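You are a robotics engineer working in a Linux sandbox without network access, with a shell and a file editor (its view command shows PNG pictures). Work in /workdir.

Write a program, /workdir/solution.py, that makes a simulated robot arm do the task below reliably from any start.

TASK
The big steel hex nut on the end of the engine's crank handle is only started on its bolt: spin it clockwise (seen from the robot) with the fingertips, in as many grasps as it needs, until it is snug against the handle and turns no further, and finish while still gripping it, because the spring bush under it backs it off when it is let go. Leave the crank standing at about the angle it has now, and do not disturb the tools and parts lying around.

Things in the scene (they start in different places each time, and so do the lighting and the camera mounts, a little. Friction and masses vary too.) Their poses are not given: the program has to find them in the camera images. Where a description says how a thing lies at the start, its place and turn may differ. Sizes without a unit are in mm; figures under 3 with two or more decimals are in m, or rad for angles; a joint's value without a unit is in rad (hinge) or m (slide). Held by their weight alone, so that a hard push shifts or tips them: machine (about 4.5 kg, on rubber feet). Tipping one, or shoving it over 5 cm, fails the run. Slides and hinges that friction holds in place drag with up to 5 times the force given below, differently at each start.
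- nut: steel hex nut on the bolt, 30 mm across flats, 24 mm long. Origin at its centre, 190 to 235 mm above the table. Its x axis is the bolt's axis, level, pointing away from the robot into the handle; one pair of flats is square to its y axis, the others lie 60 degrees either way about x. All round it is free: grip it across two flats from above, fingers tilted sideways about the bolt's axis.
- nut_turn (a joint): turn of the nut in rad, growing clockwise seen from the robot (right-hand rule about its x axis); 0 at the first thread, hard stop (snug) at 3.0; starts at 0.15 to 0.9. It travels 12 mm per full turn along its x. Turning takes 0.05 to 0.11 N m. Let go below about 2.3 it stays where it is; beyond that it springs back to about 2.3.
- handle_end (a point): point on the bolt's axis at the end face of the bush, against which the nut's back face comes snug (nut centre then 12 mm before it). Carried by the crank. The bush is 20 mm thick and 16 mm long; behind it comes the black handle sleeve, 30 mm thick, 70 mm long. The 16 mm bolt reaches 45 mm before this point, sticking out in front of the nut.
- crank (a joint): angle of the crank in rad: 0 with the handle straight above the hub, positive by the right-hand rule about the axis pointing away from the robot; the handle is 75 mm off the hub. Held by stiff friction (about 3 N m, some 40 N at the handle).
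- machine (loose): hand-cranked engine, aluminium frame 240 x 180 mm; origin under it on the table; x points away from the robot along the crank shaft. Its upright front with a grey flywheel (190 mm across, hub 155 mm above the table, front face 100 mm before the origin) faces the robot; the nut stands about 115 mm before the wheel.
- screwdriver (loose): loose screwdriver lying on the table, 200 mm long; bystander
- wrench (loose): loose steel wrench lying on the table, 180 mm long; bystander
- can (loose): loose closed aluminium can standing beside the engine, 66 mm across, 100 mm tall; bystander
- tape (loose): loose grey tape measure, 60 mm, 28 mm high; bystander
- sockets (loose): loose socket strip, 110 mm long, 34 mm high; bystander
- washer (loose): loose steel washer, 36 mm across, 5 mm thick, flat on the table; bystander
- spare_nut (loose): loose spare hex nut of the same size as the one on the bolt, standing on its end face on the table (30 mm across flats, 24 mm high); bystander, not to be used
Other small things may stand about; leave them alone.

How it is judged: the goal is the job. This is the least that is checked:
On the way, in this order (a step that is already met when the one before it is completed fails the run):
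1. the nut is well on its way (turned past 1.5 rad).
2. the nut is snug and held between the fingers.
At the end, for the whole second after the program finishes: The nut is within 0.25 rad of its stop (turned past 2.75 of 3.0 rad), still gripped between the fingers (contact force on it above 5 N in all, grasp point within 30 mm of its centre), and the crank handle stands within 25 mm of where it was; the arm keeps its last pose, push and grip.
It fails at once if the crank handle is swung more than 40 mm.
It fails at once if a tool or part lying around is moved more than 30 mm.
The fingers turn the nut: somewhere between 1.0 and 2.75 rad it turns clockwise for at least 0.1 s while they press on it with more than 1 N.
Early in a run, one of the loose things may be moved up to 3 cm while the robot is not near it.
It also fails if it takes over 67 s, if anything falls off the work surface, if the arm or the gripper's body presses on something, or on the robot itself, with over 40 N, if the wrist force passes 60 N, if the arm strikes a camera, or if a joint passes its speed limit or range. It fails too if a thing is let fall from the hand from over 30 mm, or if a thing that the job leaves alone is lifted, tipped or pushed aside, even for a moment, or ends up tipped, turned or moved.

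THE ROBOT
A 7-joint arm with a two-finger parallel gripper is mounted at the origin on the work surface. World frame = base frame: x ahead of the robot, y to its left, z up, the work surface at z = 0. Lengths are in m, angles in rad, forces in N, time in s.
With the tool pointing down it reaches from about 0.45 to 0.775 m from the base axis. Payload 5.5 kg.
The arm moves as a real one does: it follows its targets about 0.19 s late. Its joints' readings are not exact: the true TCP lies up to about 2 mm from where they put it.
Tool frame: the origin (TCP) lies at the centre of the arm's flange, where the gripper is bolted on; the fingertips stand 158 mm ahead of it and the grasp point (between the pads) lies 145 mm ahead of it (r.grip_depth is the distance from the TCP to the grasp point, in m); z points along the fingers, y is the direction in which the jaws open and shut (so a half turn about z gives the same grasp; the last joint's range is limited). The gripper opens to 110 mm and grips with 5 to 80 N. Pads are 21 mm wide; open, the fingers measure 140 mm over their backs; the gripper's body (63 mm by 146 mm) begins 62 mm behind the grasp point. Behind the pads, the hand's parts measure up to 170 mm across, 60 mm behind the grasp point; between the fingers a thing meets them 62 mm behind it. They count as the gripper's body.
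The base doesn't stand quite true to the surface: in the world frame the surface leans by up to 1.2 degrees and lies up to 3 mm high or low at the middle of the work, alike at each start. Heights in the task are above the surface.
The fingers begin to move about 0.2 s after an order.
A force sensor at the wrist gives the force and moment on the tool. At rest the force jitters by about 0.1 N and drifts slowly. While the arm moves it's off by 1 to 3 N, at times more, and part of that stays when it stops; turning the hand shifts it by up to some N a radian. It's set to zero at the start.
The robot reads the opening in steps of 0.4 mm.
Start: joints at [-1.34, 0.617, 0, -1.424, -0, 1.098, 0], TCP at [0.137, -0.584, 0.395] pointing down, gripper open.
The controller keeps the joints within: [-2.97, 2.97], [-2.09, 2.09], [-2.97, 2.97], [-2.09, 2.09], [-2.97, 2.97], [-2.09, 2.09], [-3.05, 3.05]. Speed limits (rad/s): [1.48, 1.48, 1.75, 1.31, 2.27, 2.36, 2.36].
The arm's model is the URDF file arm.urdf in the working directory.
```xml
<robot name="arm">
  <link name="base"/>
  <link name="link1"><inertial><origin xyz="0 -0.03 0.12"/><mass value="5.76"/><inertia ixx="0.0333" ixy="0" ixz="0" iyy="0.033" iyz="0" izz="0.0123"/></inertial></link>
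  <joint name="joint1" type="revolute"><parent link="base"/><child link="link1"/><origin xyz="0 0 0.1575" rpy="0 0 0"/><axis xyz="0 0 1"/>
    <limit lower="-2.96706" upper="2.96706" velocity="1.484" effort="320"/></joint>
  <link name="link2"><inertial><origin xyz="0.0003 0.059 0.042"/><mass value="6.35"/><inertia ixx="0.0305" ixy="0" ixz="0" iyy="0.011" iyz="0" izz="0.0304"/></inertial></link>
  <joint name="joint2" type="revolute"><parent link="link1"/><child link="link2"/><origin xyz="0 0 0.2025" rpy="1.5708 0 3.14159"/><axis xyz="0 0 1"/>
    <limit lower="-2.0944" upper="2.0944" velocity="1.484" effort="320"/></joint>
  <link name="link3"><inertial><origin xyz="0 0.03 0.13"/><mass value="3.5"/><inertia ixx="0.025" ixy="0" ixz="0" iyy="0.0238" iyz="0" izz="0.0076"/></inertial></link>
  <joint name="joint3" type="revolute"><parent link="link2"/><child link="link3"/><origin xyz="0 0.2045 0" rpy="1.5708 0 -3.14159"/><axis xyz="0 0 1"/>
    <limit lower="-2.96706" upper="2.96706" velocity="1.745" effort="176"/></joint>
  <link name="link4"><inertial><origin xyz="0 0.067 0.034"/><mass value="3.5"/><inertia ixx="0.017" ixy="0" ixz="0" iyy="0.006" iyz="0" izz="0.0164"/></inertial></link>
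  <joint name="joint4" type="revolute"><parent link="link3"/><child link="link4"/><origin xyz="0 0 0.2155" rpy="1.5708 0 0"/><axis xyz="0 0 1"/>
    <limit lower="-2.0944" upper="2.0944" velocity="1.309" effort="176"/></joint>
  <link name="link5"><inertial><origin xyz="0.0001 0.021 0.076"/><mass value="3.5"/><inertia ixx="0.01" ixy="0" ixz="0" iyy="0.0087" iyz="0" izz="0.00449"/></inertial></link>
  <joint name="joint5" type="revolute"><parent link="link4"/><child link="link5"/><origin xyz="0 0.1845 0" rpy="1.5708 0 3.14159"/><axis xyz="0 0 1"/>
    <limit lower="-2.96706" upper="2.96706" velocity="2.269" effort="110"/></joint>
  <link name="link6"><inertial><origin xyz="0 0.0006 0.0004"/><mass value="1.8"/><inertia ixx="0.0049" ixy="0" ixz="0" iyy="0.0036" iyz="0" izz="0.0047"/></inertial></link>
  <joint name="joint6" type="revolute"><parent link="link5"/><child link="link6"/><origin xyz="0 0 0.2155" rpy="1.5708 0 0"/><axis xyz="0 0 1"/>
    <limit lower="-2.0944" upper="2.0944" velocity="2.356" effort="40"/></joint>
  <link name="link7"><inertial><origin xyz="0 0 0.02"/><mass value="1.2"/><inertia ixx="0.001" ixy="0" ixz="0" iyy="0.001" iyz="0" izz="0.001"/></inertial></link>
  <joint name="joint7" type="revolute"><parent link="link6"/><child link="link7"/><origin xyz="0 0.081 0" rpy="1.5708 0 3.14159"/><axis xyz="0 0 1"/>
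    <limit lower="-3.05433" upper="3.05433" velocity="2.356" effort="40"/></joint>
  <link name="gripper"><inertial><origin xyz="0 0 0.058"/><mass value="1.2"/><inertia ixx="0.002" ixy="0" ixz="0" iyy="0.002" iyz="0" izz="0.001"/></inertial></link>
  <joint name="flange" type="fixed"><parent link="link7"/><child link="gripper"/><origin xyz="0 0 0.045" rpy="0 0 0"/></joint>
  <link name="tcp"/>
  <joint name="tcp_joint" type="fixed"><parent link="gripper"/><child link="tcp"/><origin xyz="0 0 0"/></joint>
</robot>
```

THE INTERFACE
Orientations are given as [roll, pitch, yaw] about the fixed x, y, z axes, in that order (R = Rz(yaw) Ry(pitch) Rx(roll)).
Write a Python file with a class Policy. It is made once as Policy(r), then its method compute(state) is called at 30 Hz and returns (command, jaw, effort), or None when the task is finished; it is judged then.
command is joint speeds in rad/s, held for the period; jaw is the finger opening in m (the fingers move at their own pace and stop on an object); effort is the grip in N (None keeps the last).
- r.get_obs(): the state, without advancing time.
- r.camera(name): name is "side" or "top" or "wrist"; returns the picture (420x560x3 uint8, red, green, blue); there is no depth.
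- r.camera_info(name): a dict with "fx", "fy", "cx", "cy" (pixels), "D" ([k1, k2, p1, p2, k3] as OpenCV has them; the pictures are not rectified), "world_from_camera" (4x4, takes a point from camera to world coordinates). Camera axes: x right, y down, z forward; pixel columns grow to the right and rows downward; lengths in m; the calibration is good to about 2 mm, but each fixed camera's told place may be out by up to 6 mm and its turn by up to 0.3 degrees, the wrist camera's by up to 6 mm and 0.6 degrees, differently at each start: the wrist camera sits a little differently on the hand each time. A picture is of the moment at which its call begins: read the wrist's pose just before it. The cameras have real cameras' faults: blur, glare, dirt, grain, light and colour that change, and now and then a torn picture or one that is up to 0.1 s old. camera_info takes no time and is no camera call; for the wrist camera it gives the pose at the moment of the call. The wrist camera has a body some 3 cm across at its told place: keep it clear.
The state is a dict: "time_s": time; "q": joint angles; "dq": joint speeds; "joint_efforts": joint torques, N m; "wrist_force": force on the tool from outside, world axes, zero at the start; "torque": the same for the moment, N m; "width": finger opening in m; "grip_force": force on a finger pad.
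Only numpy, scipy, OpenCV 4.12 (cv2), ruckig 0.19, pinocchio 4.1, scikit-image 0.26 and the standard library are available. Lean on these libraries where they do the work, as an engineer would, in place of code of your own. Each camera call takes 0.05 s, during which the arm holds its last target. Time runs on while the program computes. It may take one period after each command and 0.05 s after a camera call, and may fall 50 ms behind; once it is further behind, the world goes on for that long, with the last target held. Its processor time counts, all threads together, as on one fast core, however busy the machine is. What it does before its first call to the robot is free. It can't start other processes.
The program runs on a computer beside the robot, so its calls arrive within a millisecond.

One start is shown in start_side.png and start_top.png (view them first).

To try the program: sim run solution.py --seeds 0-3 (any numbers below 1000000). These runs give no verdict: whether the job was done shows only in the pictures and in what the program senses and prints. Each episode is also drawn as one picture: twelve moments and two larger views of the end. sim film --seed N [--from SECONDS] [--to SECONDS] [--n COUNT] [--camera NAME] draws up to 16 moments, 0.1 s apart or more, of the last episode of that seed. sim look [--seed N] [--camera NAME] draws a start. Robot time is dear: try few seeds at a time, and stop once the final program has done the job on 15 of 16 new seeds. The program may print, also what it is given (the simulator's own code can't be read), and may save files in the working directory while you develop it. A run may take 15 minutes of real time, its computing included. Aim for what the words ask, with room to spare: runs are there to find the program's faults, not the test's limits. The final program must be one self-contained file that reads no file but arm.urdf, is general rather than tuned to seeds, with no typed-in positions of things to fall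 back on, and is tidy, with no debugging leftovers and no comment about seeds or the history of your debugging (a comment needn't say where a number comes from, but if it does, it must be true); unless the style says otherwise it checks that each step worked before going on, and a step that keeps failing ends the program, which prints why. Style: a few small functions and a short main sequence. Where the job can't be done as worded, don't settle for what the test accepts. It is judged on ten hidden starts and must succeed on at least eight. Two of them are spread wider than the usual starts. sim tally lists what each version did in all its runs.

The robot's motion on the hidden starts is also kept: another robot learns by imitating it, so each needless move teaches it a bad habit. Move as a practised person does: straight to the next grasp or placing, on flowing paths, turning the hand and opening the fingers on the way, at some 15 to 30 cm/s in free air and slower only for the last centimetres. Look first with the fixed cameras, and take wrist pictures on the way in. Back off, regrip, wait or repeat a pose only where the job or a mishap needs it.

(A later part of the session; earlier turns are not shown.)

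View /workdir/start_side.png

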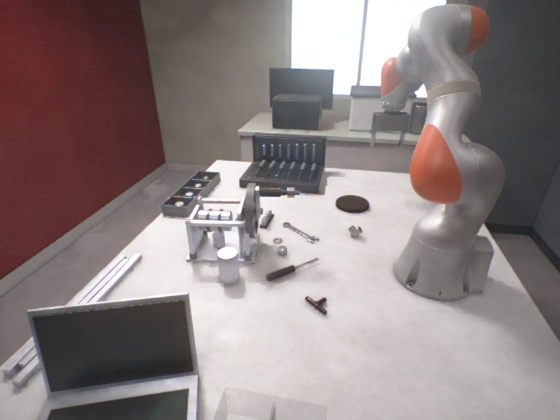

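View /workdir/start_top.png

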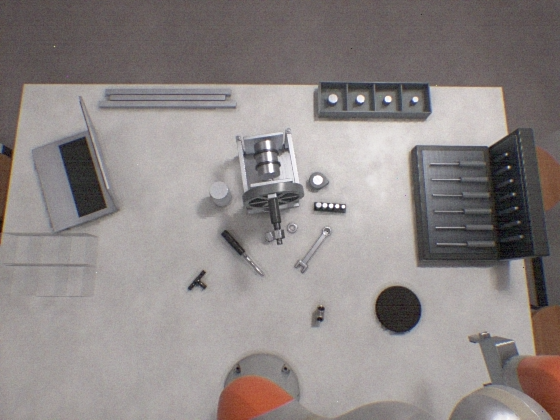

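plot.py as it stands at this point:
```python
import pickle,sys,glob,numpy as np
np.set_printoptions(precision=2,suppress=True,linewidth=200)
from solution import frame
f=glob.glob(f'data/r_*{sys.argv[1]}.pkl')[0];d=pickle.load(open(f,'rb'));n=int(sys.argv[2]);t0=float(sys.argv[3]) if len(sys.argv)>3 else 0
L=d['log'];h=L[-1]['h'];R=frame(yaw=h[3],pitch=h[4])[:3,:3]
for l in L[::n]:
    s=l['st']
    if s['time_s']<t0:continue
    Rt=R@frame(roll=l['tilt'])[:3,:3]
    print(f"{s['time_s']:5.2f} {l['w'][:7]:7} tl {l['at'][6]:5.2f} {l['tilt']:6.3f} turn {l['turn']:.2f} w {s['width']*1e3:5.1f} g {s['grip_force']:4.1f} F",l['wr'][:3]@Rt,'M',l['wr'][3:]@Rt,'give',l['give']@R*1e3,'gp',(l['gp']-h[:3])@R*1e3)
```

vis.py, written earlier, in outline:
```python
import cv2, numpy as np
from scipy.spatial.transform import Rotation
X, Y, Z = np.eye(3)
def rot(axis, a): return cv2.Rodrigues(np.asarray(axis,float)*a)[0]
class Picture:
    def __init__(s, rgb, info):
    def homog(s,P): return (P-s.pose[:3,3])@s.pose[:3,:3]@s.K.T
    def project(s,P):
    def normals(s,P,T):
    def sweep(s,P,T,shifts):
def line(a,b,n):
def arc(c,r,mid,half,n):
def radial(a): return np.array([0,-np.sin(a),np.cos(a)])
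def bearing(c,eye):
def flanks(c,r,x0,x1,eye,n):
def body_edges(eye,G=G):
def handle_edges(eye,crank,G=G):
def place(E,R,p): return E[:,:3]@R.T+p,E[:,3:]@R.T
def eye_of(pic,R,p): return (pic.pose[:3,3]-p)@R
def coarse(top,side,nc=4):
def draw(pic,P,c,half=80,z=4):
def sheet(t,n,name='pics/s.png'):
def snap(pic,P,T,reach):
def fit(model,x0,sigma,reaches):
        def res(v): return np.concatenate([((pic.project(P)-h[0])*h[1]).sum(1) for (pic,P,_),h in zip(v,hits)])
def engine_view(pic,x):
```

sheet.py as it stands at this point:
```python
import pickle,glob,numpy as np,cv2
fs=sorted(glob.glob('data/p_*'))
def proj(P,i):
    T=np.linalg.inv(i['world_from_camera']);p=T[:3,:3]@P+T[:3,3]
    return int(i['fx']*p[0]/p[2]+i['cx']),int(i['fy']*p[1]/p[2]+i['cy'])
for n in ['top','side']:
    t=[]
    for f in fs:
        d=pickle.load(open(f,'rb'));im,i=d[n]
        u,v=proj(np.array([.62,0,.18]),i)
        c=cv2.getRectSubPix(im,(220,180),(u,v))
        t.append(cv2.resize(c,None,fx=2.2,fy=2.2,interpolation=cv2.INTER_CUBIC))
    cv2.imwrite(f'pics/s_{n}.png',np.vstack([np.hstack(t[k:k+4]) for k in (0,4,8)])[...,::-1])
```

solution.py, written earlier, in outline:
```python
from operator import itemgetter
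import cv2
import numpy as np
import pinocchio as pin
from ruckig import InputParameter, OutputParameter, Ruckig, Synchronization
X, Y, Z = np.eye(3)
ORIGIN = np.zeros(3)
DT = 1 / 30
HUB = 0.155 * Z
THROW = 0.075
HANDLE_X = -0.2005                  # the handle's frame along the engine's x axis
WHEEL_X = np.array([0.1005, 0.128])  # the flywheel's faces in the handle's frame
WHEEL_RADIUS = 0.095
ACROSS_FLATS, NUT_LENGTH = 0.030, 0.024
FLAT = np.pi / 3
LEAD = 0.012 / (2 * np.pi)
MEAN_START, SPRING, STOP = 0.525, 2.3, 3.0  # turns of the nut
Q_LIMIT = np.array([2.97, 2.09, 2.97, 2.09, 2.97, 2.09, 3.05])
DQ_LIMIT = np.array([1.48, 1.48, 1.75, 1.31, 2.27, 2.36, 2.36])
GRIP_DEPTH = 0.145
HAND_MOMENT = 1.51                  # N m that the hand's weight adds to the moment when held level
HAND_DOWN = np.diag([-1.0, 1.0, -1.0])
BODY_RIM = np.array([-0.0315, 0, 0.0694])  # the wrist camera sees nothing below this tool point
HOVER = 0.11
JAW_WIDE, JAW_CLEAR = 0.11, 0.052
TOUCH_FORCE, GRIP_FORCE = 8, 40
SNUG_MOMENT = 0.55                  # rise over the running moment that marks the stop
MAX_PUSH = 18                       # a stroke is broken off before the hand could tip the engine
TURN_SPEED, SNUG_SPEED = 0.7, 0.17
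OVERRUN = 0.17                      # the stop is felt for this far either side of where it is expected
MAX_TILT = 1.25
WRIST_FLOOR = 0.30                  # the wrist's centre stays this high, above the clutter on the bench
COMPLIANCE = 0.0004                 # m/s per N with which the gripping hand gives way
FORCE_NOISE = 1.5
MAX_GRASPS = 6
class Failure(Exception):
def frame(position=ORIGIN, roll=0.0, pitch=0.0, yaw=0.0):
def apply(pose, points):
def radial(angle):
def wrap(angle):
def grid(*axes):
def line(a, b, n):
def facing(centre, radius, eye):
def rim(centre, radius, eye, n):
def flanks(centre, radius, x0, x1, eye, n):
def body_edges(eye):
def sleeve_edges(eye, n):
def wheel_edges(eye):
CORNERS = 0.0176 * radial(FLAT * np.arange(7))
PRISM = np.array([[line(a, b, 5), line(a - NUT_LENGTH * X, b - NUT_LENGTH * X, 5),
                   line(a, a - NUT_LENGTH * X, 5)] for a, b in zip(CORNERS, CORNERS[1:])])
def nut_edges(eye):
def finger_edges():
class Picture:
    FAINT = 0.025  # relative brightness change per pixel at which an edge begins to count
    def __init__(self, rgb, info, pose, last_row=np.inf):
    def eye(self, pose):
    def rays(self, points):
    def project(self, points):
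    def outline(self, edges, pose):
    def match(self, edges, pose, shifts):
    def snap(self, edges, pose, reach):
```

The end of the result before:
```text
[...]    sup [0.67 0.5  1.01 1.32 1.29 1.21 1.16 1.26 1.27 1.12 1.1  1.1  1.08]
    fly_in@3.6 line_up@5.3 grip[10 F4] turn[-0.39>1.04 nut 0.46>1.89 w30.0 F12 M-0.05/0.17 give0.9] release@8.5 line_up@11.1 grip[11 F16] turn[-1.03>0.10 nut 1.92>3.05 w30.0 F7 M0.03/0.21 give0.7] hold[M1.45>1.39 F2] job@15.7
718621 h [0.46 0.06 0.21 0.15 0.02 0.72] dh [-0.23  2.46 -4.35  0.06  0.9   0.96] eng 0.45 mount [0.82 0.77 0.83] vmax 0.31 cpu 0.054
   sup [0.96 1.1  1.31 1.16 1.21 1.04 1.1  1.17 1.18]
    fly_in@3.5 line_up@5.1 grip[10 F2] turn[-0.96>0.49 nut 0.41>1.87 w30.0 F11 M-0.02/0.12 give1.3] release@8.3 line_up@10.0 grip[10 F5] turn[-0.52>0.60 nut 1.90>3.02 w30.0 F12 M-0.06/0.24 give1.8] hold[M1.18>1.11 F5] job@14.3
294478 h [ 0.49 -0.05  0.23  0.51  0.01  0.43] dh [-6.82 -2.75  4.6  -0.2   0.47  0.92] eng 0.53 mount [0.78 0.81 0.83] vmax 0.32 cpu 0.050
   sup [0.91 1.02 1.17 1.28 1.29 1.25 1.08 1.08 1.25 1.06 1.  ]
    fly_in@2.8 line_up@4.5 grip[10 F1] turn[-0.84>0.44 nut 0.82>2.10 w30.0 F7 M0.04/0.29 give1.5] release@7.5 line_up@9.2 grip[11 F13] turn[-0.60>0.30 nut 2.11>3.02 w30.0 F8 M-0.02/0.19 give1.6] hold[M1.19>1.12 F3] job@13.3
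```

```bash
cd /workdir; python plot.py 525173 1 4.2 | head -30; python plot.py 653068 1 10.6 | head -32;  python plot.py 653068 2 7.5 | head -22
cat > show.py <<'E'
import pickle,sys,glob,numpy as np,cv2
from solution import *
from vis import sheet
np.set_printoptions(precision=2,suppress=True,linewidth=200)
d=pickle.load(open(glob.glob(f'data/r_*{sys.argv[1]}.pkl')[0],'rb'));arm=Arm(d['log'][0]['q']);h=d['log'][-1]['h'];R=frame(yaw=h[3])[:3,:3]
P=[p for p in d['pics'] if p[0]=='wrist'];Fs=[o for n,m,o in d['fits'] if n==3];P=P[-len(Fs):];t=[]
for (n,im,i,o,w),(x,s) in zip(P,Fs):
    l=min(d['log'],key=lambda l:abs(l['st']['time_s']-o['time_s']));N=Nut(x[:6]);N.turn=l['turn']
    pic=Picture(im,i,arm.forward(o['q'])@d['mount']);ps=N.poses(x)
    print(f"{o['time_s']:.2f} tilt {l['tilt']:.2f} dq {abs(o['dq']).max():.2f}",(x[:3]-h[:3])@R*1e3,np.degrees(x[3:6]-h[3:6]),np.degrees(x[6]%FLAT).round(1),np.array(s))
    u=pic.project(apply(ps[0],.03*X));v=cv2.resize(cv2.getRectSubPix(im,(240,280),tuple(u)),None,fx=1.6,fy=1.6,interpolation=cv2.INTER_CUBIC);v=(255*(v/np.percentile(v,99))**.7).clip(0,255).astype(np.uint8)
    for e,p in zip((sleeve_edges(pic.eye(ps[0]),8),wheel_edges(pic.eye(ps[1])),nut_edges(pic.eye(ps[2]))),ps):
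        for q in (pic.outline(e,p)[0]-u+(120,140))*1.6-.5:cv2.circle(v,tuple(map(int,q.round())),1,(255,0,0),-1)
    t.append(v[...,::-1])
sheet(t,5)
E
python show.py 653068; python show.py 525173
```

View /workdir/pics/s.png

```text
 4.27 line_up tl -0.53 -0.493 turn 0.46 w  61.5 g  0.0 F [-1.67 -0.46 -0.16] M [ 0.03 -0.17  0.02] give [0. 0. 0.] gp [-16.08   3.1    4.  ]
 4.30 line_up tl -0.54 -0.499 turn 0.46 w  56.8 g  0.0 F [-1.95 -0.22 -0.26] M [-0.01 -0.22  0.02] give [0. 0. 0.] gp [-16.23   2.52   2.78]
 4.33 line_up tl -0.55 -0.505 turn 0.46 w  54.5 g  0.0 F [-1.64 -0.68 -0.17] M [ 0.05 -0.18  0.02] give [0. 0. 0.] gp [-16.35   2.03   1.79]
 4.37 line_up tl -0.55 -0.512 turn 0.46 w  53.3 g  0.0 F [-1.5  -0.04 -0.55] M [-0.04 -0.16  0.03] give [0. 0. 0.] gp [-16.54   1.6    0.96]
 4.40 line_up tl -0.56 -0.518 turn 0.46 w  52.5 g  0.0 F [-1.51  0.07 -0.45] M [-0.06 -0.16  0.02] give [0. 0. 0.] gp [-16.64   1.26   0.29]
 4.43 grip    tl -0.56 -0.525 turn 0.46 w  52.1 g  0.0 F [0. 0. 0.] M [0. 0. 0.] give [0. 0. 0.] gp [-16.73   1.01  -0.23]
 4.47 grip    tl -0.56 -0.532 turn 0.46 w  52.1 g  0.0 F [ 0.   -0.16 -0.22] M [ 0.03 -0.   -0.  ] give [0. 0. 0.] gp [-16.79   0.82  -0.63]
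 4.50 grip    tl -0.56 -0.538 turn 0.46 w  52.1 g  0.0 F [ 0.06 -0.07 -0.24] M [ 0.01  0.01 -0.01] give [0. 0. 0.] gp [-16.83   0.7   -0.93]
 4.53 grip    tl -0.56 -0.543 turn 0.46 w  52.1 g  0.0 F [-0.29 -0.03 -0.07] M [ 0.   -0.04  0.  ] give [0. 0. 0.] gp [-16.85   0.61  -1.14]
 4.57 grip    tl -0.56 -0.547 turn 0.46 w  52.1 g  0.0 F [0.15 0.09 0.35] M [-0.    0.    0.01] give [0. 0. 0.] gp [-16.85   0.55  -1.29]
 4.60 grip    tl -0.56 -0.550 turn 0.46 w  52.1 g  0.0 F [-0.1  -0.29  0.18] M [ 0.04 -0.01 -0.  ] give [0. 0. 0.] gp [-16.85   0.5   -1.4 ]
 4.63 grip    tl -0.56 -0.553 turn 0.46 w  52.1 g  0.0 F [-0.11  0.1   0.11] M [-0.01 -0.    0.  ] give [0. 0. 0.] gp [-16.85   0.47  -1.47]
 4.67 grip    tl -0.56 -0.555 turn 0.46 w  47.1 g  0.0 F [ 0.01 -0.29  0.11] M [ 0.05 -0.   -0.  ] give [0. 0. 0.] gp [-16.85   0.43  -1.52]
 4.70 grip    tl -0.56 -0.556 turn 0.46 w  37.7 g  0.0 F [0.   0.09 0.08] M [-0.02 -0.    0.01] give [0. 0. 0.] gp [-16.84   0.41  -1.54]
 4.73 grip    tl -0.56 -0.557 turn 0.46 w  31.1 g  8.0 F [ -2.74 -17.21   7.08] M [-0.58  0.09  0.12] give [-0.03 -0.13  0.19] gp [-16.94   0.23  -1.46]
 4.77 grip    tl -0.56 -0.559 turn 0.46 w  30.3 g  8.0 F [ -0.43 -12.11   5.32] M [-0.36  0.12  0.12] give [-0.04 -0.22  0.31] gp [-17.03  -0.1   -1.26]
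 4.80 grip    tl -0.56 -0.559 turn 0.46 w  30.3 g  8.0 F [ -1.06 -11.31   5.55] M [-0.4   0.13  0.12] give [-0.05 -0.3   0.44] gp [-16.99  -0.13  -1.24]
 4.83 grip    tl -0.56 -0.560 turn 0.46 w  30.3 g  8.0 F [ -1.15 -10.44   4.98] M [-0.41  0.1   0.14] give [-0.06 -0.37  0.55] gp [-16.99  -0.14  -1.22]
 4.87 grip    tl -0.56 -0.560 turn 0.46 w  30.3 g  8.0 F [-1.07 -9.74  4.77] M [-0.38  0.08  0.14] give [-0.08 -0.44  0.66] gp [-16.99  -0.16  -1.19]
 4.90 grip    tl -0.56 -0.560 turn 0.46 w  30.3 g  8.0 F [-0.81 -8.52  3.83] M [-0.35  0.09  0.13] give [-0.09 -0.5   0.75] gp [-16.99  -0.19  -1.15]
 4.93 grip    tl -0.56 -0.560 turn 0.46 w  30.3 g  8.0 F [-0.68 -7.91  2.82] M [-0.25  0.07  0.12] give [-0.09 -0.55  0.82] gp [-16.99  -0.23  -1.1 ]
 4.97 grip    tl -0.56 -0.560 turn 0.46 w  30.3 g  8.0 F [-0.44 -6.71  1.86] M [-0.25  0.06  0.12] give [-0.1  -0.6   0.87] gp [-17.    -0.27  -1.04]
 5.00 turn    tl -0.56 -0.560 turn 0.46 w  30.0 g 39.9 F [-0.26 -5.58  0.34] M [-0.24  0.06  0.15] give [-0.1  -0.65  0.9 ] gp [-17.    -0.28  -0.99]
 5.03 turn    tl -0.56 -0.560 turn 0.46 w  30.0 g 39.9 F [-0.12 -4.69 -0.73] M [-0.16  0.02  0.14] give [-0.1  -0.69  0.92] gp [-16.99  -0.29  -0.94]
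 5.07 turn    tl -0.56 -0.560 turn 0.46 w  30.0 g 39.9 F [ 0.17 -3.65 -1.67] M [-0.12  0.02  0.14] give [-0.1  -0.72  0.93] gp [-16.98  -0.31  -0.9 ]
 5.10 turn    tl -0.55 -0.560 turn 0.46 w  30.0 g 39.9 F [ 0.37 -2.53 -2.43] M [-0.12  0.01  0.14] give [-0.1  -0.75  0.92] gp [-16.98  -0.32  -0.86]
 5.13 turn    tl -0.55 -0.559 turn 0.46 w  30.0 g 39.9 F [ 0.46 -1.8  -3.18] M [-0.08  0.01  0.14] give [-0.09 -0.77  0.91] gp [-16.98  -0.33  -0.84]
 5.17 turn    tl -0.54 -0.559 turn 0.46 w  30.0 g 39.9 F [ 0.46 -0.73 -3.59] M [-0.11 -0.    0.13] give [-0.09 -0.79  0.89] gp [-16.97  -0.33  -0.83]
 5.20 turn    tl -0.53 -0.558 turn 0.46 w  30.0 g 39.9 F [ 0.68 -0.22 -3.94] M [-0.11 -0.01  0.13] give [-0.08 -0.81  0.86] gp [-16.95  -0.34  -0.82]
 5.23 turn    tl -0.51 -0.556 turn 0.46 w  30.0 g 39.9 F [ 0.71  0.38 -4.17] M [-0.15 -0.01  0.13] give [-0.08 -0.83  0.83] gp [-16.95  -0.35  -0.82]
10.65 line_up tl -0.80 -0.631 turn 1.89 w  52.1 g  0.0 F [-0.12  0.75 -0.28] M [-0.05 -0.03 -0.04] give [-0.  0. -0.] gp [-14.26  -0.69  -1.08]
10.68 line_up tl -0.83 -0.657 turn 1.89 w  52.1 g  0.0 F [-0.63 -0.2   0.3 ] M [ 0.08 -0.07 -0.03] give [-0.  0. -0.] gp [-14.3   -0.59  -1.05]
10.72 line_up tl -0.87 -0.682 turn 1.89 w  52.1 g  0.0 F [ 0.19 -0.68 -0.24] M [ 0.11  0.04 -0.04] give [-0.  0. -0.] gp [-14.27  -0.57  -0.89]
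10.75 line_up tl -0.90 -0.708 turn 1.89 w  52.1 g  0.0 F [ 0.29 -0.64 -0.47] M [ 0.1   0.05 -0.04] give [-0.  0. -0.] gp [-14.19  -0.62  -0.71]
10.78 line_up tl -0.93 -0.736 turn 1.89 w  52.1 g  0.0 F [ 0.01 -0.4  -0.31] M [ 0.05  0.01 -0.05] give [-0.  0. -0.] gp [-14.1   -0.66  -0.57]
10.82 line_up tl -0.95 -0.765 turn 1.92 w  52.1 g  0.0 F [-0.09 -0.03  0.01] M [ 0.02 -0.01 -0.05] give [-0.  0. -0.] gp [-14.    -0.69  -0.5 ]
10.90 line_up tl -0.97 -0.837 turn 1.92 w  52.1 g  0.0 F [-0.7   1.02  0.21] M [-0.06 -0.09 -0.06] give [-0.  0. -0.] gp [-13.87  -0.64  -0.54]
10.93 line_up tl -0.99 -0.860 turn 1.92 w  52.1 g  0.0 F [-0.11  1.17  0.63] M [-0.09  0.01 -0.07] give [-0.  0. -0.] gp [-13.91  -0.53  -0.61]
10.97 line_up tl -1.01 -0.882 turn 1.92 w  52.1 g  0.0 F [ 0.36 -0.04  1.09] M [ 0.06  0.06 -0.07] give [-0.  0. -0.] gp [-13.9   -0.48  -0.54]
11.00 line_up tl -1.02 -0.903 turn 1.92 w  52.1 g  0.0 F [0.02 0.35 1.12] M [-0.01  0.02 -0.07] give [-0.  0. -0.] gp [-13.88  -0.44  -0.43]
11.03 line_up tl -1.04 -0.924 turn 1.92 w  52.1 g  0.0 F [ 0.03 -0.19  1.17] M [ 0.07  0.01 -0.08] give [-0.  0. -0.] gp [-13.86  -0.41  -0.35]
11.07 line_up tl -1.04 -0.944 turn 1.92 w  52.1 g  0.0 F [-0.41  0.12  1.41] M [ 0.04 -0.04 -0.08] give [-0.  0. -0.] gp [-13.86  -0.38  -0.3 ]
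11.10 line_up tl -1.05 -0.962 turn 1.92 w  52.1 g  0.0 F [-0.58  0.64  0.75] M [-0.03 -0.07 -0.08] give [-0.  0. -0.] gp [-13.87  -0.34  -0.29]
11.13 line_up tl -1.05 -0.980 turn 1.92 w  52.1 g  0.0 F [-0.36  0.23  1.01] M [ 0.04 -0.03 -0.08] give [-0.  0. -0.] gp [-13.89  -0.3   -0.29]
11.17 grip    tl -1.05 -0.995 turn 1.92 w  52.1 g  0.0 F [0. 0. 0.] M [0. 0. 0.] give [-0.  0. -0.] gp [-13.92  -0.25  -0.29]
11.20 grip    tl -1.05 -1.008 turn 1.92 w  52.1 g  0.0 F [-0.01  0.27 -0.05] M [-0.05  0.    0.  ] give [-0.  0. -0.] gp [-13.94  -0.19  -0.22]
11.23 grip    tl -1.04 -1.019 turn 1.92 w  52.1 g  0.0 F [-0.11  0.07  0.08] M [-0.01 -0.01  0.  ] give [-0.  0. -0.] gp [-13.98  -0.15  -0.25]
11.27 grip    tl -1.04 -1.027 turn 1.92 w  52.1 g  0.0 F [0.05 0.11 0.2 ] M [-0.02  0.01 -0.01] give [-0.  0. -0.] gp [-14.02  -0.11  -0.27]
11.30 grip    tl -1.04 -1.033 turn 1.92 w  52.1 g  0.0 F [-0.2   0.   -0.11] M [ 0.01 -0.03 -0.  ] give [-0.  0. -0.] gp [-14.05  -0.08  -0.27]
11.33 grip    tl -1.03 -1.037 turn 1.92 w  52.1 g  0.0 F [ 0.02  0.06 -0.16] M [-0.01  0.    0.01] give [-0.  0. -0.] gp [-14.08  -0.05  -0.26]
11.37 grip    tl -1.03 -1.038 turn 1.92 w  52.1 g  0.0 F [-0.26 -0.22  0.07] M [ 0.03 -0.04 -0.  ] give [-0.  0. -0.] gp [-14.1   -0.03  -0.24]
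11.40 grip    tl -1.03 -1.039 turn 1.92 w  47.1 g  0.0 F [ 0.02 -0.12  0.13] M [0.01 0.01 0.01] give [-0.  0. -0.] gp [-14.11  -0.02  -0.2 ]
11.43 grip    tl -1.03 -1.038 turn 1.92 w  37.7 g  0.0 F [-0.01 -0.29 -0.03] M [ 0.03 -0.    0.  ] give [-0.  0. -0.] gp [-14.1   -0.01  -0.2 ]
11.47 grip    tl -1.03 -1.037 turn 1.92 w  30.0 g  7.6 F [ -5.17 -15.52  -1.46] M [-0.2  -0.22  0.01] give [-0.06 -0.11  0.15] gp [-14.1   -0.1   -0.07]
11.50 grip    tl -1.03 -1.035 turn 1.92 w  30.0 g  8.0 F [ 0.29 -4.21 -1.46] M [-0.19  0.05  0.  ] give [-0.06 -0.14  0.18] gp [-14.09  -0.19   0.14]
11.53 turn    tl -1.03 -1.033 turn 1.92 w  30.0 g 40.0 F [-0.33 -3.67 -1.49] M [-0.21 -0.03 -0.  ] give [-0.06 -0.17  0.2 ] gp [-14.07  -0.19   0.14]
11.57 turn    tl -1.03 -1.032 turn 1.92 w  30.0 g 40.0 F [ 0.23 -3.38 -1.86] M [-0.14  0.01 -0.  ] give [-0.06 -0.19  0.21] gp [-14.07  -0.2    0.16]
11.60 turn    tl -1.02 -1.031 turn 1.92 w  30.0 g 40.0 F [ 0.44 -2.72 -1.82] M [-0.14 -0.01  0.01] give [-0.06 -0.22  0.22] gp [-14.07  -0.21   0.18]
11.63 turn    tl -1.02 -1.030 turn 1.92 w  30.0 g 40.0 F [ 0.58 -2.19 -1.88] M [-0.13 -0.01 -0.  ] give [-0.05 -0.23  0.23] gp [-14.07  -0.22   0.19]
11.67 turn    tl -1.02 -1.029 turn 1.92 w  30.0 g 40.0 F [ 0.85 -1.61 -1.35] M [-0.15 -0.02  0.01] give [-0.05 -0.24  0.23] gp [-14.07  -0.23   0.2 ]
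11.70 turn    tl -1.01 -1.028 turn 1.92 w  30.0 g 40.0 F [ 0.87 -1.3  -1.39] M [-0.17 -0.06  0.01] give [-0.05 -0.25  0.23] gp [-14.07  -0.24   0.2 ]
11.73 turn    tl -0.99 -1.027 turn 1.92 w  30.0 g 40.0 F [ 1.34 -1.44 -0.91] M [-0.14  0.    0.01] give [-0.04 -0.26  0.24] gp [-14.07  -0.26   0.19]
 7.55 turn    tl  0.77  0.618 turn 0.46 w  30.0 g 40.0 F [-1.2   2.24 -1.7 ] M [ 0.13  0.09 -0.03] give [ 0.73  0.09 -0.11] gp [-15.96   0.21  -1.46]
 7.62 turn    tl  0.81  0.665 turn 0.46 w  30.0 g 40.0 F [-1.95  2.26 -1.9 ] M [ 0.17  0.1  -0.02] give [ 0.7   0.13 -0.11] gp [-15.94   0.23  -1.49]
 7.68 turn    tl  0.86  0.711 turn 0.46 w  30.0 g 40.0 F [-2.08  2.25 -2.53] M [ 0.17  0.18 -0.03] give [ 0.66  0.19 -0.12] gp [-15.93   0.28  -1.55]
 7.75 turn    tl  0.91  0.758 turn 0.46 w  30.0 g 40.0 F [-2.88  1.32 -3.41] M [ 0.19  0.21 -0.02] give [ 0.61  0.25 -0.14] gp [-15.9    0.33  -1.57]
 7.82 turn    tl  0.95  0.804 turn 0.46 w  30.0 g 40.0 F [-3.43  0.9  -3.01] M [ 0.18  0.31 -0.04] give [ 0.55  0.3  -0.16] gp [-15.87   0.41  -1.57]
 7.88 turn    tl  1.00  0.851 turn 0.46 w  30.0 g 40.0 F [-3.69  1.4  -3.01] M [ 0.06  0.46 -0.04] give [ 0.48  0.36 -0.18] gp [-15.84   0.5   -1.57]
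 7.95 turn    tl  1.03  0.897 turn 0.46 w  30.0 g 40.0 F [-7.19  0.74 -3.04] M [ 0.13  0.22 -0.04] give [ 0.34  0.42 -0.2 ] gp [-15.79   0.59  -1.57]
 8.02 turn    tl  1.06  0.942 turn 0.46 w  30.0 g 40.0 F [-8.35  0.21 -1.78] M [ 0.18  0.37 -0.05] give [ 0.17  0.46 -0.23] gp [-15.73   0.67  -1.54]
 8.08 turn    tl  1.07  0.982 turn 0.46 w  30.0 g 40.0 F [-9.66 -1.14 -2.71] M [ 0.31  0.53 -0.05] give [-0.04  0.5  -0.27] gp [-15.65   0.71  -1.49]
 8.15 turn    tl  1.07  1.015 turn 0.46 w  30.0 g 40.0 F [-11.04  -1.29  -3.62] M [ 0.25  0.63 -0.07] give [-0.29  0.56 -0.34] gp [-15.56   0.72  -1.43]
 8.22 turn    tl  1.07  1.039 turn 0.46 w  30.0 g 40.0 F [-10.96  -1.56  -4.38] M [ 0.22  0.58 -0.08] give [-0.55  0.63 -0.43] gp [-15.44   0.7   -1.29]
 8.28 release tl  1.07  1.054 turn 1.90 w  30.0 g 40.0 F [-10.86  -1.27  -4.74] M [ 0.14  0.59 -0.07] give [-0.55  0.63 -0.43] gp [-15.4    0.64  -1.28]
 8.35 release tl  1.07  1.063 turn 1.90 w  30.0 g 40.0 F [-10.24  -2.17  -5.46] M [ 0.14  0.54 -0.08] give [-0.55  0.63 -0.43] gp [-15.4    0.62  -1.27]
 8.42 release tl  1.07  1.068 turn 1.90 w  30.0 g 40.0 F [-9.53 -2.68 -5.75] M [ 0.13  0.51 -0.09] give [-0.55  0.63 -0.43] gp [-15.42   0.61  -1.25]
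 8.48 release tl  1.07  1.070 turn 1.90 w  34.6 g  0.0 F [-0.65 -1.64  0.12] M [0.21 0.04 0.11] give [-0.55  0.63 -0.43] gp [-15.13   0.48  -1.22]
 8.55 line_up tl  1.07  1.071 turn 1.90 w  47.5 g  0.0 F [-0.08 -1.72 -0.28] M [0.23 0.12 0.1 ] give [-0.44  0.51 -0.35] gp [-14.74   0.28  -1.12]
 8.62 line_up tl  1.07  1.071 turn 1.90 w  51.0 g  0.0 F [ 0.06 -1.52 -0.31] M [0.2  0.14 0.09] give [-0.36  0.41 -0.28] gp [-14.71   0.25  -1.08]
 8.68 line_up tl  1.05  1.071 turn 1.90 w  51.7 g  0.0 F [-0.07 -1.64 -0.34] M [0.2  0.13 0.1 ] give [-0.29  0.33 -0.23] gp [-14.69   0.2   -1.08]
 8.75 line_up tl  1.03  1.068 turn 1.90 w  52.1 g  0.0 F [-0.15 -2.14 -0.52] M [0.27 0.12 0.1 ] give [-0.23  0.27 -0.19] gp [-14.63   0.13  -1.04]
 8.82 line_up tl  0.99  1.060 turn 1.90 w  52.1 g  0.0 F [-0.1  -2.24 -0.24] M [0.28 0.11 0.1 ] give [-0.19  0.22 -0.15] gp [-14.57   0.02  -1.05]
 8.88 line_up tl  0.94  1.043 turn 1.90 w  52.1 g  0.0 F [-0.15 -1.78 -0.23] M [0.22 0.1  0.11] give [-0.15  0.18 -0.12] gp [-14.57  -0.05  -1.09]
 8.95 line_up tl  0.88  1.017 turn 1.90 w  52.1 g  0.0 F [ 0.13 -1.77 -0.57] M [0.21 0.14 0.1 ] give [-0.12  0.14 -0.1 ] gp [-14.68  -0.07  -1.19]
2.98 tilt 0.00 dq 0.54 [-0.82  2.05 -5.17] [-0.24 -0.8  -0.16] 28.0 [0.5  0.35 0.17]
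3.20 tilt -0.00 dq 0.45 [-0.05  0.98 -5.6 ] [ 0.06 -0.1  -0.33] 33.8 [0.29 0.53 0.21]
3.42 tilt 0.00 dq 0.38 [-0.06  0.11 -1.4 ] [-0.42 -0.05  0.01] 29.5 [0.5  0.44 0.51]
3.63 tilt 0.00 dq 0.22 [ 0.13 -0.11 -2.13] [-0.33 -0.01 -0.08] 38.6 [0.72 0.56 0.6 ]
3.92 tilt -0.00 dq 0.08 [ 0.17 -0.47 -1.46] [-0.16 -0.04 -0.07] 36.4 [0.68 0.62 0.61]
4.17 tilt -0.04 dq 0.31 [ 0.1  -0.43 -1.07] [-0.06 -0.1   0.  ] 38.9 [0.6  0.61 0.61]
4.42 tilt -0.17 dq 0.49 [ 0.19 -0.46 -0.91] [-0.07  0.27  0.2 ] 38.7 [0.62 0.61 0.54]
4.67 tilt -0.31 dq 0.35 [-0.01 -0.34 -0.63] [-0.05 -0.1  -0.13] 38.9 [0.72 0.37 0.53]
4.92 tilt -0.40 dq 0.15 [ 0.52 -1.43 -2.46] [ 0.22 -0.12  0.64] 37.2 [0.66 0.27 0.61]
5.17 tilt -0.39 dq 0.26 [-0.19 -0.18  0.16] [ 0.2   0.   -0.42] 37.8 [0.53 0.27 0.59]
10.32 tilt -0.33 dq 0.91 [-0.07  0.12  0.  ] [-0.44  0.5  -0.63] 57.3 [0.54 0.16 0.55]
10.57 tilt -0.55 dq 0.82 [ 0.1  -0.17 -0.18] [ 0.   -0.   -0.89] 1.9 [0.55 0.11 0.55]
10.82 tilt -0.77 dq 0.77 [-0.09 -0.05  0.14] [0.14 0.06 0.65] 1.1 [0.58 0.11 0.5 ]
2.00 tilt -0.02 dq 0.57 [ 1.16  3.62 -3.4 ] [ 0.   -0.45 -0.97] 58.5 [0.42 0.12 0.34]
2.22 tilt -0.01 dq 0.47 [-0.32 17.7  -9.22] [-0.72  0.36 -1.33] 35.5 [0.51 0.09 0.48]
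2.43 tilt -0.00 dq 0.44 [-0.37  5.86 -9.34] [-0.92 -0.   -2.37] 32.1 [0.57 0.16 0.31]
2.65 tilt -0.00 dq 0.38 [-2.15  2.81 -7.53] [-0.68  0.09 -4.28] 34.2 [0.56 0.23 0.43]
2.93 tilt -0.00 dq 0.23 [-2.02  0.73 -5.69] [-0.08  0.05 -1.  ] 33.8 [0.61 0.13 0.55]
3.18 tilt -0.04 dq 0.50 [-0.15  0.38 -1.76] [-0.26 -0.59 -4.69] 34.4 [0.68 0.22 0.55]
3.43 tilt -0.17 dq 0.98 [ 0.18  0.43 -1.23] [-0.12 -0.02 -4.  ] 30.5 [0.71 0.22 0.54]
3.68 tilt -0.33 dq 0.96 [ 0.04  0.29 -1.6 ] [ 0.34  0.   -1.59] 27.9 [0.59 0.11 0.56]
3.93 tilt -0.43 dq 0.44 [ 0.1  -0.01 -1.63] [ 0.91 -0.09  0.49] 28.7 [0.51 0.07 0.53]
4.18 tilt -0.48 dq 0.34 [-0.36  0.45 -1.21] [-0.1   0.94 -0.21] 27.8 [0.43 0.02 0.4 ]
8.17 tilt 0.24 dq 1.00 [ 1.14 -0.03  0.81] [-0.08  1.56 -0.28] 38.7 [0.46 0.04 0.42]
8.42 tilt 0.02 dq 1.21 [-0.4  -0.02 -0.83] [0.   2.07 0.55] 37.3 [0.59 0.04 0.47]
8.67 tilt -0.18 dq 1.22 [0.   0.14 0.  ] [ 0.08 -0.42 -0.74] 36.8 [0.46 0.02 0.35]
Traceback (most recent call last):
  File "/workdir/plot.py", line 10, in <module>
    print(f"{s['time_s']:5.2f} {l['w'][:7]:7} tl {l['at'][6]:5.2f} {l['tilt']:6.3f} turn {l['turn']:.2f} w {s['width']*1e3:5.1f} g {s['grip_force']:4.1f} F",l['wr'][:3]@Rt,'M',l['wr'][3:]@Rt,'give',l['give']@R*1e3,'gp',(l['gp']-h[:3])@R*1e3)
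    ~~~~~^^^^^^^^^^^^^^^^^^^^^^^^^^^^^^^^^^^^^^^^^^^^^^^^^^^^^^^^^^^^^^^^^^^^^^^^^^^^^^^^^^^^^^^^^^^^^^^^^^^^^^^^^^^^^^^^^^^^^^^^^^^^^^^^^^^^^^^^^^^^^^^^^^^^^^^^^^^^^^^^^^^^^^^^^^^^^^^^^^^^^^^^^^^^^^^^^^^^^^^^^^^^^^^^^^^^^^^^^^^^^^^^^^^^^^^^
BrokenPipeError: [Errno 32] Broken pipe
Traceback (most recent call last):
  File "/workdir/plot.py", line 10, in <module>
    print(f"{s['time_s']:5.2f} {l['w'][:7]:7} tl {l['at'][6]:5.2f} {l['tilt']:6.3f} turn {l['turn']:.2f} w {s['width']*1e3:5.1f} g {s['grip_force']:4.1f} F",l['wr'][:3]@Rt,'M',l['wr'][3:]@Rt,'give',l['give']@R*1e3,'gp',(l['gp']-h[:3])@R*1e3)
    ~~~~~^^^^^^^^^^^^^^^^^^^^^^^^^^^^^^^^^^^^^^^^^^^^^^^^^^^^^^^^^^^^^^^^^^^^^^^^^^^^^^^^^^^^^^^^^^^^^^^^^^^^^^^^^^^^^^^^^^^^^^^^^^^^^^^^^^^^^^^^^^^^^^^^^^^^^^^^^^^^^^^^^^^^^^^^^^^^^^^^^^^^^^^^^^^^^^^^^^^^^^^^^^^^^^^^^^^^^^^^^^^^^^^^^^^^^^^^
BrokenPipeError: [Errno 32] Broken pipe
Traceback (most recent call last):
  File "/workdir/plot.py", line 10, in <module>
    print(f"{s['time_s']:5.2f} {l['w'][:7]:7} tl {l['at'][6]:5.2f} {l['tilt']:6.3f} turn {l['turn']:.2f} w {s['width']*1e3:5.1f} g {s['grip_force']:4.1f} F",l['wr'][:3]@Rt,'M',l['wr'][3:]@Rt,'give',l['give']@R*1e3,'gp',(l['gp']-h[:3])@R*1e3)
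    ~~~~~^^^^^^^^^^^^^^^^^^^^^^^^^^^^^^^^^^^^^^^^^^^^^^^^^^^^^^^^^^^^^^^^^^^^^^^^^^^^^^^^^^^^^^^^^^^^^^^^^^^^^^^^^^^^^^^^^^^^^^^^^^^^^^^^^^^^^^^^^^^^^^^^^^^^^^^^^^^^^^^^^^^^^^^^^^^^^^^^^^^^^^^^^^^^^^^^^^^^^^^^^^^^^^^^^^^^^^^^^^^^^^^^^^^^^^^^
BrokenPipeError: [Errno 32] Broken pipe
```

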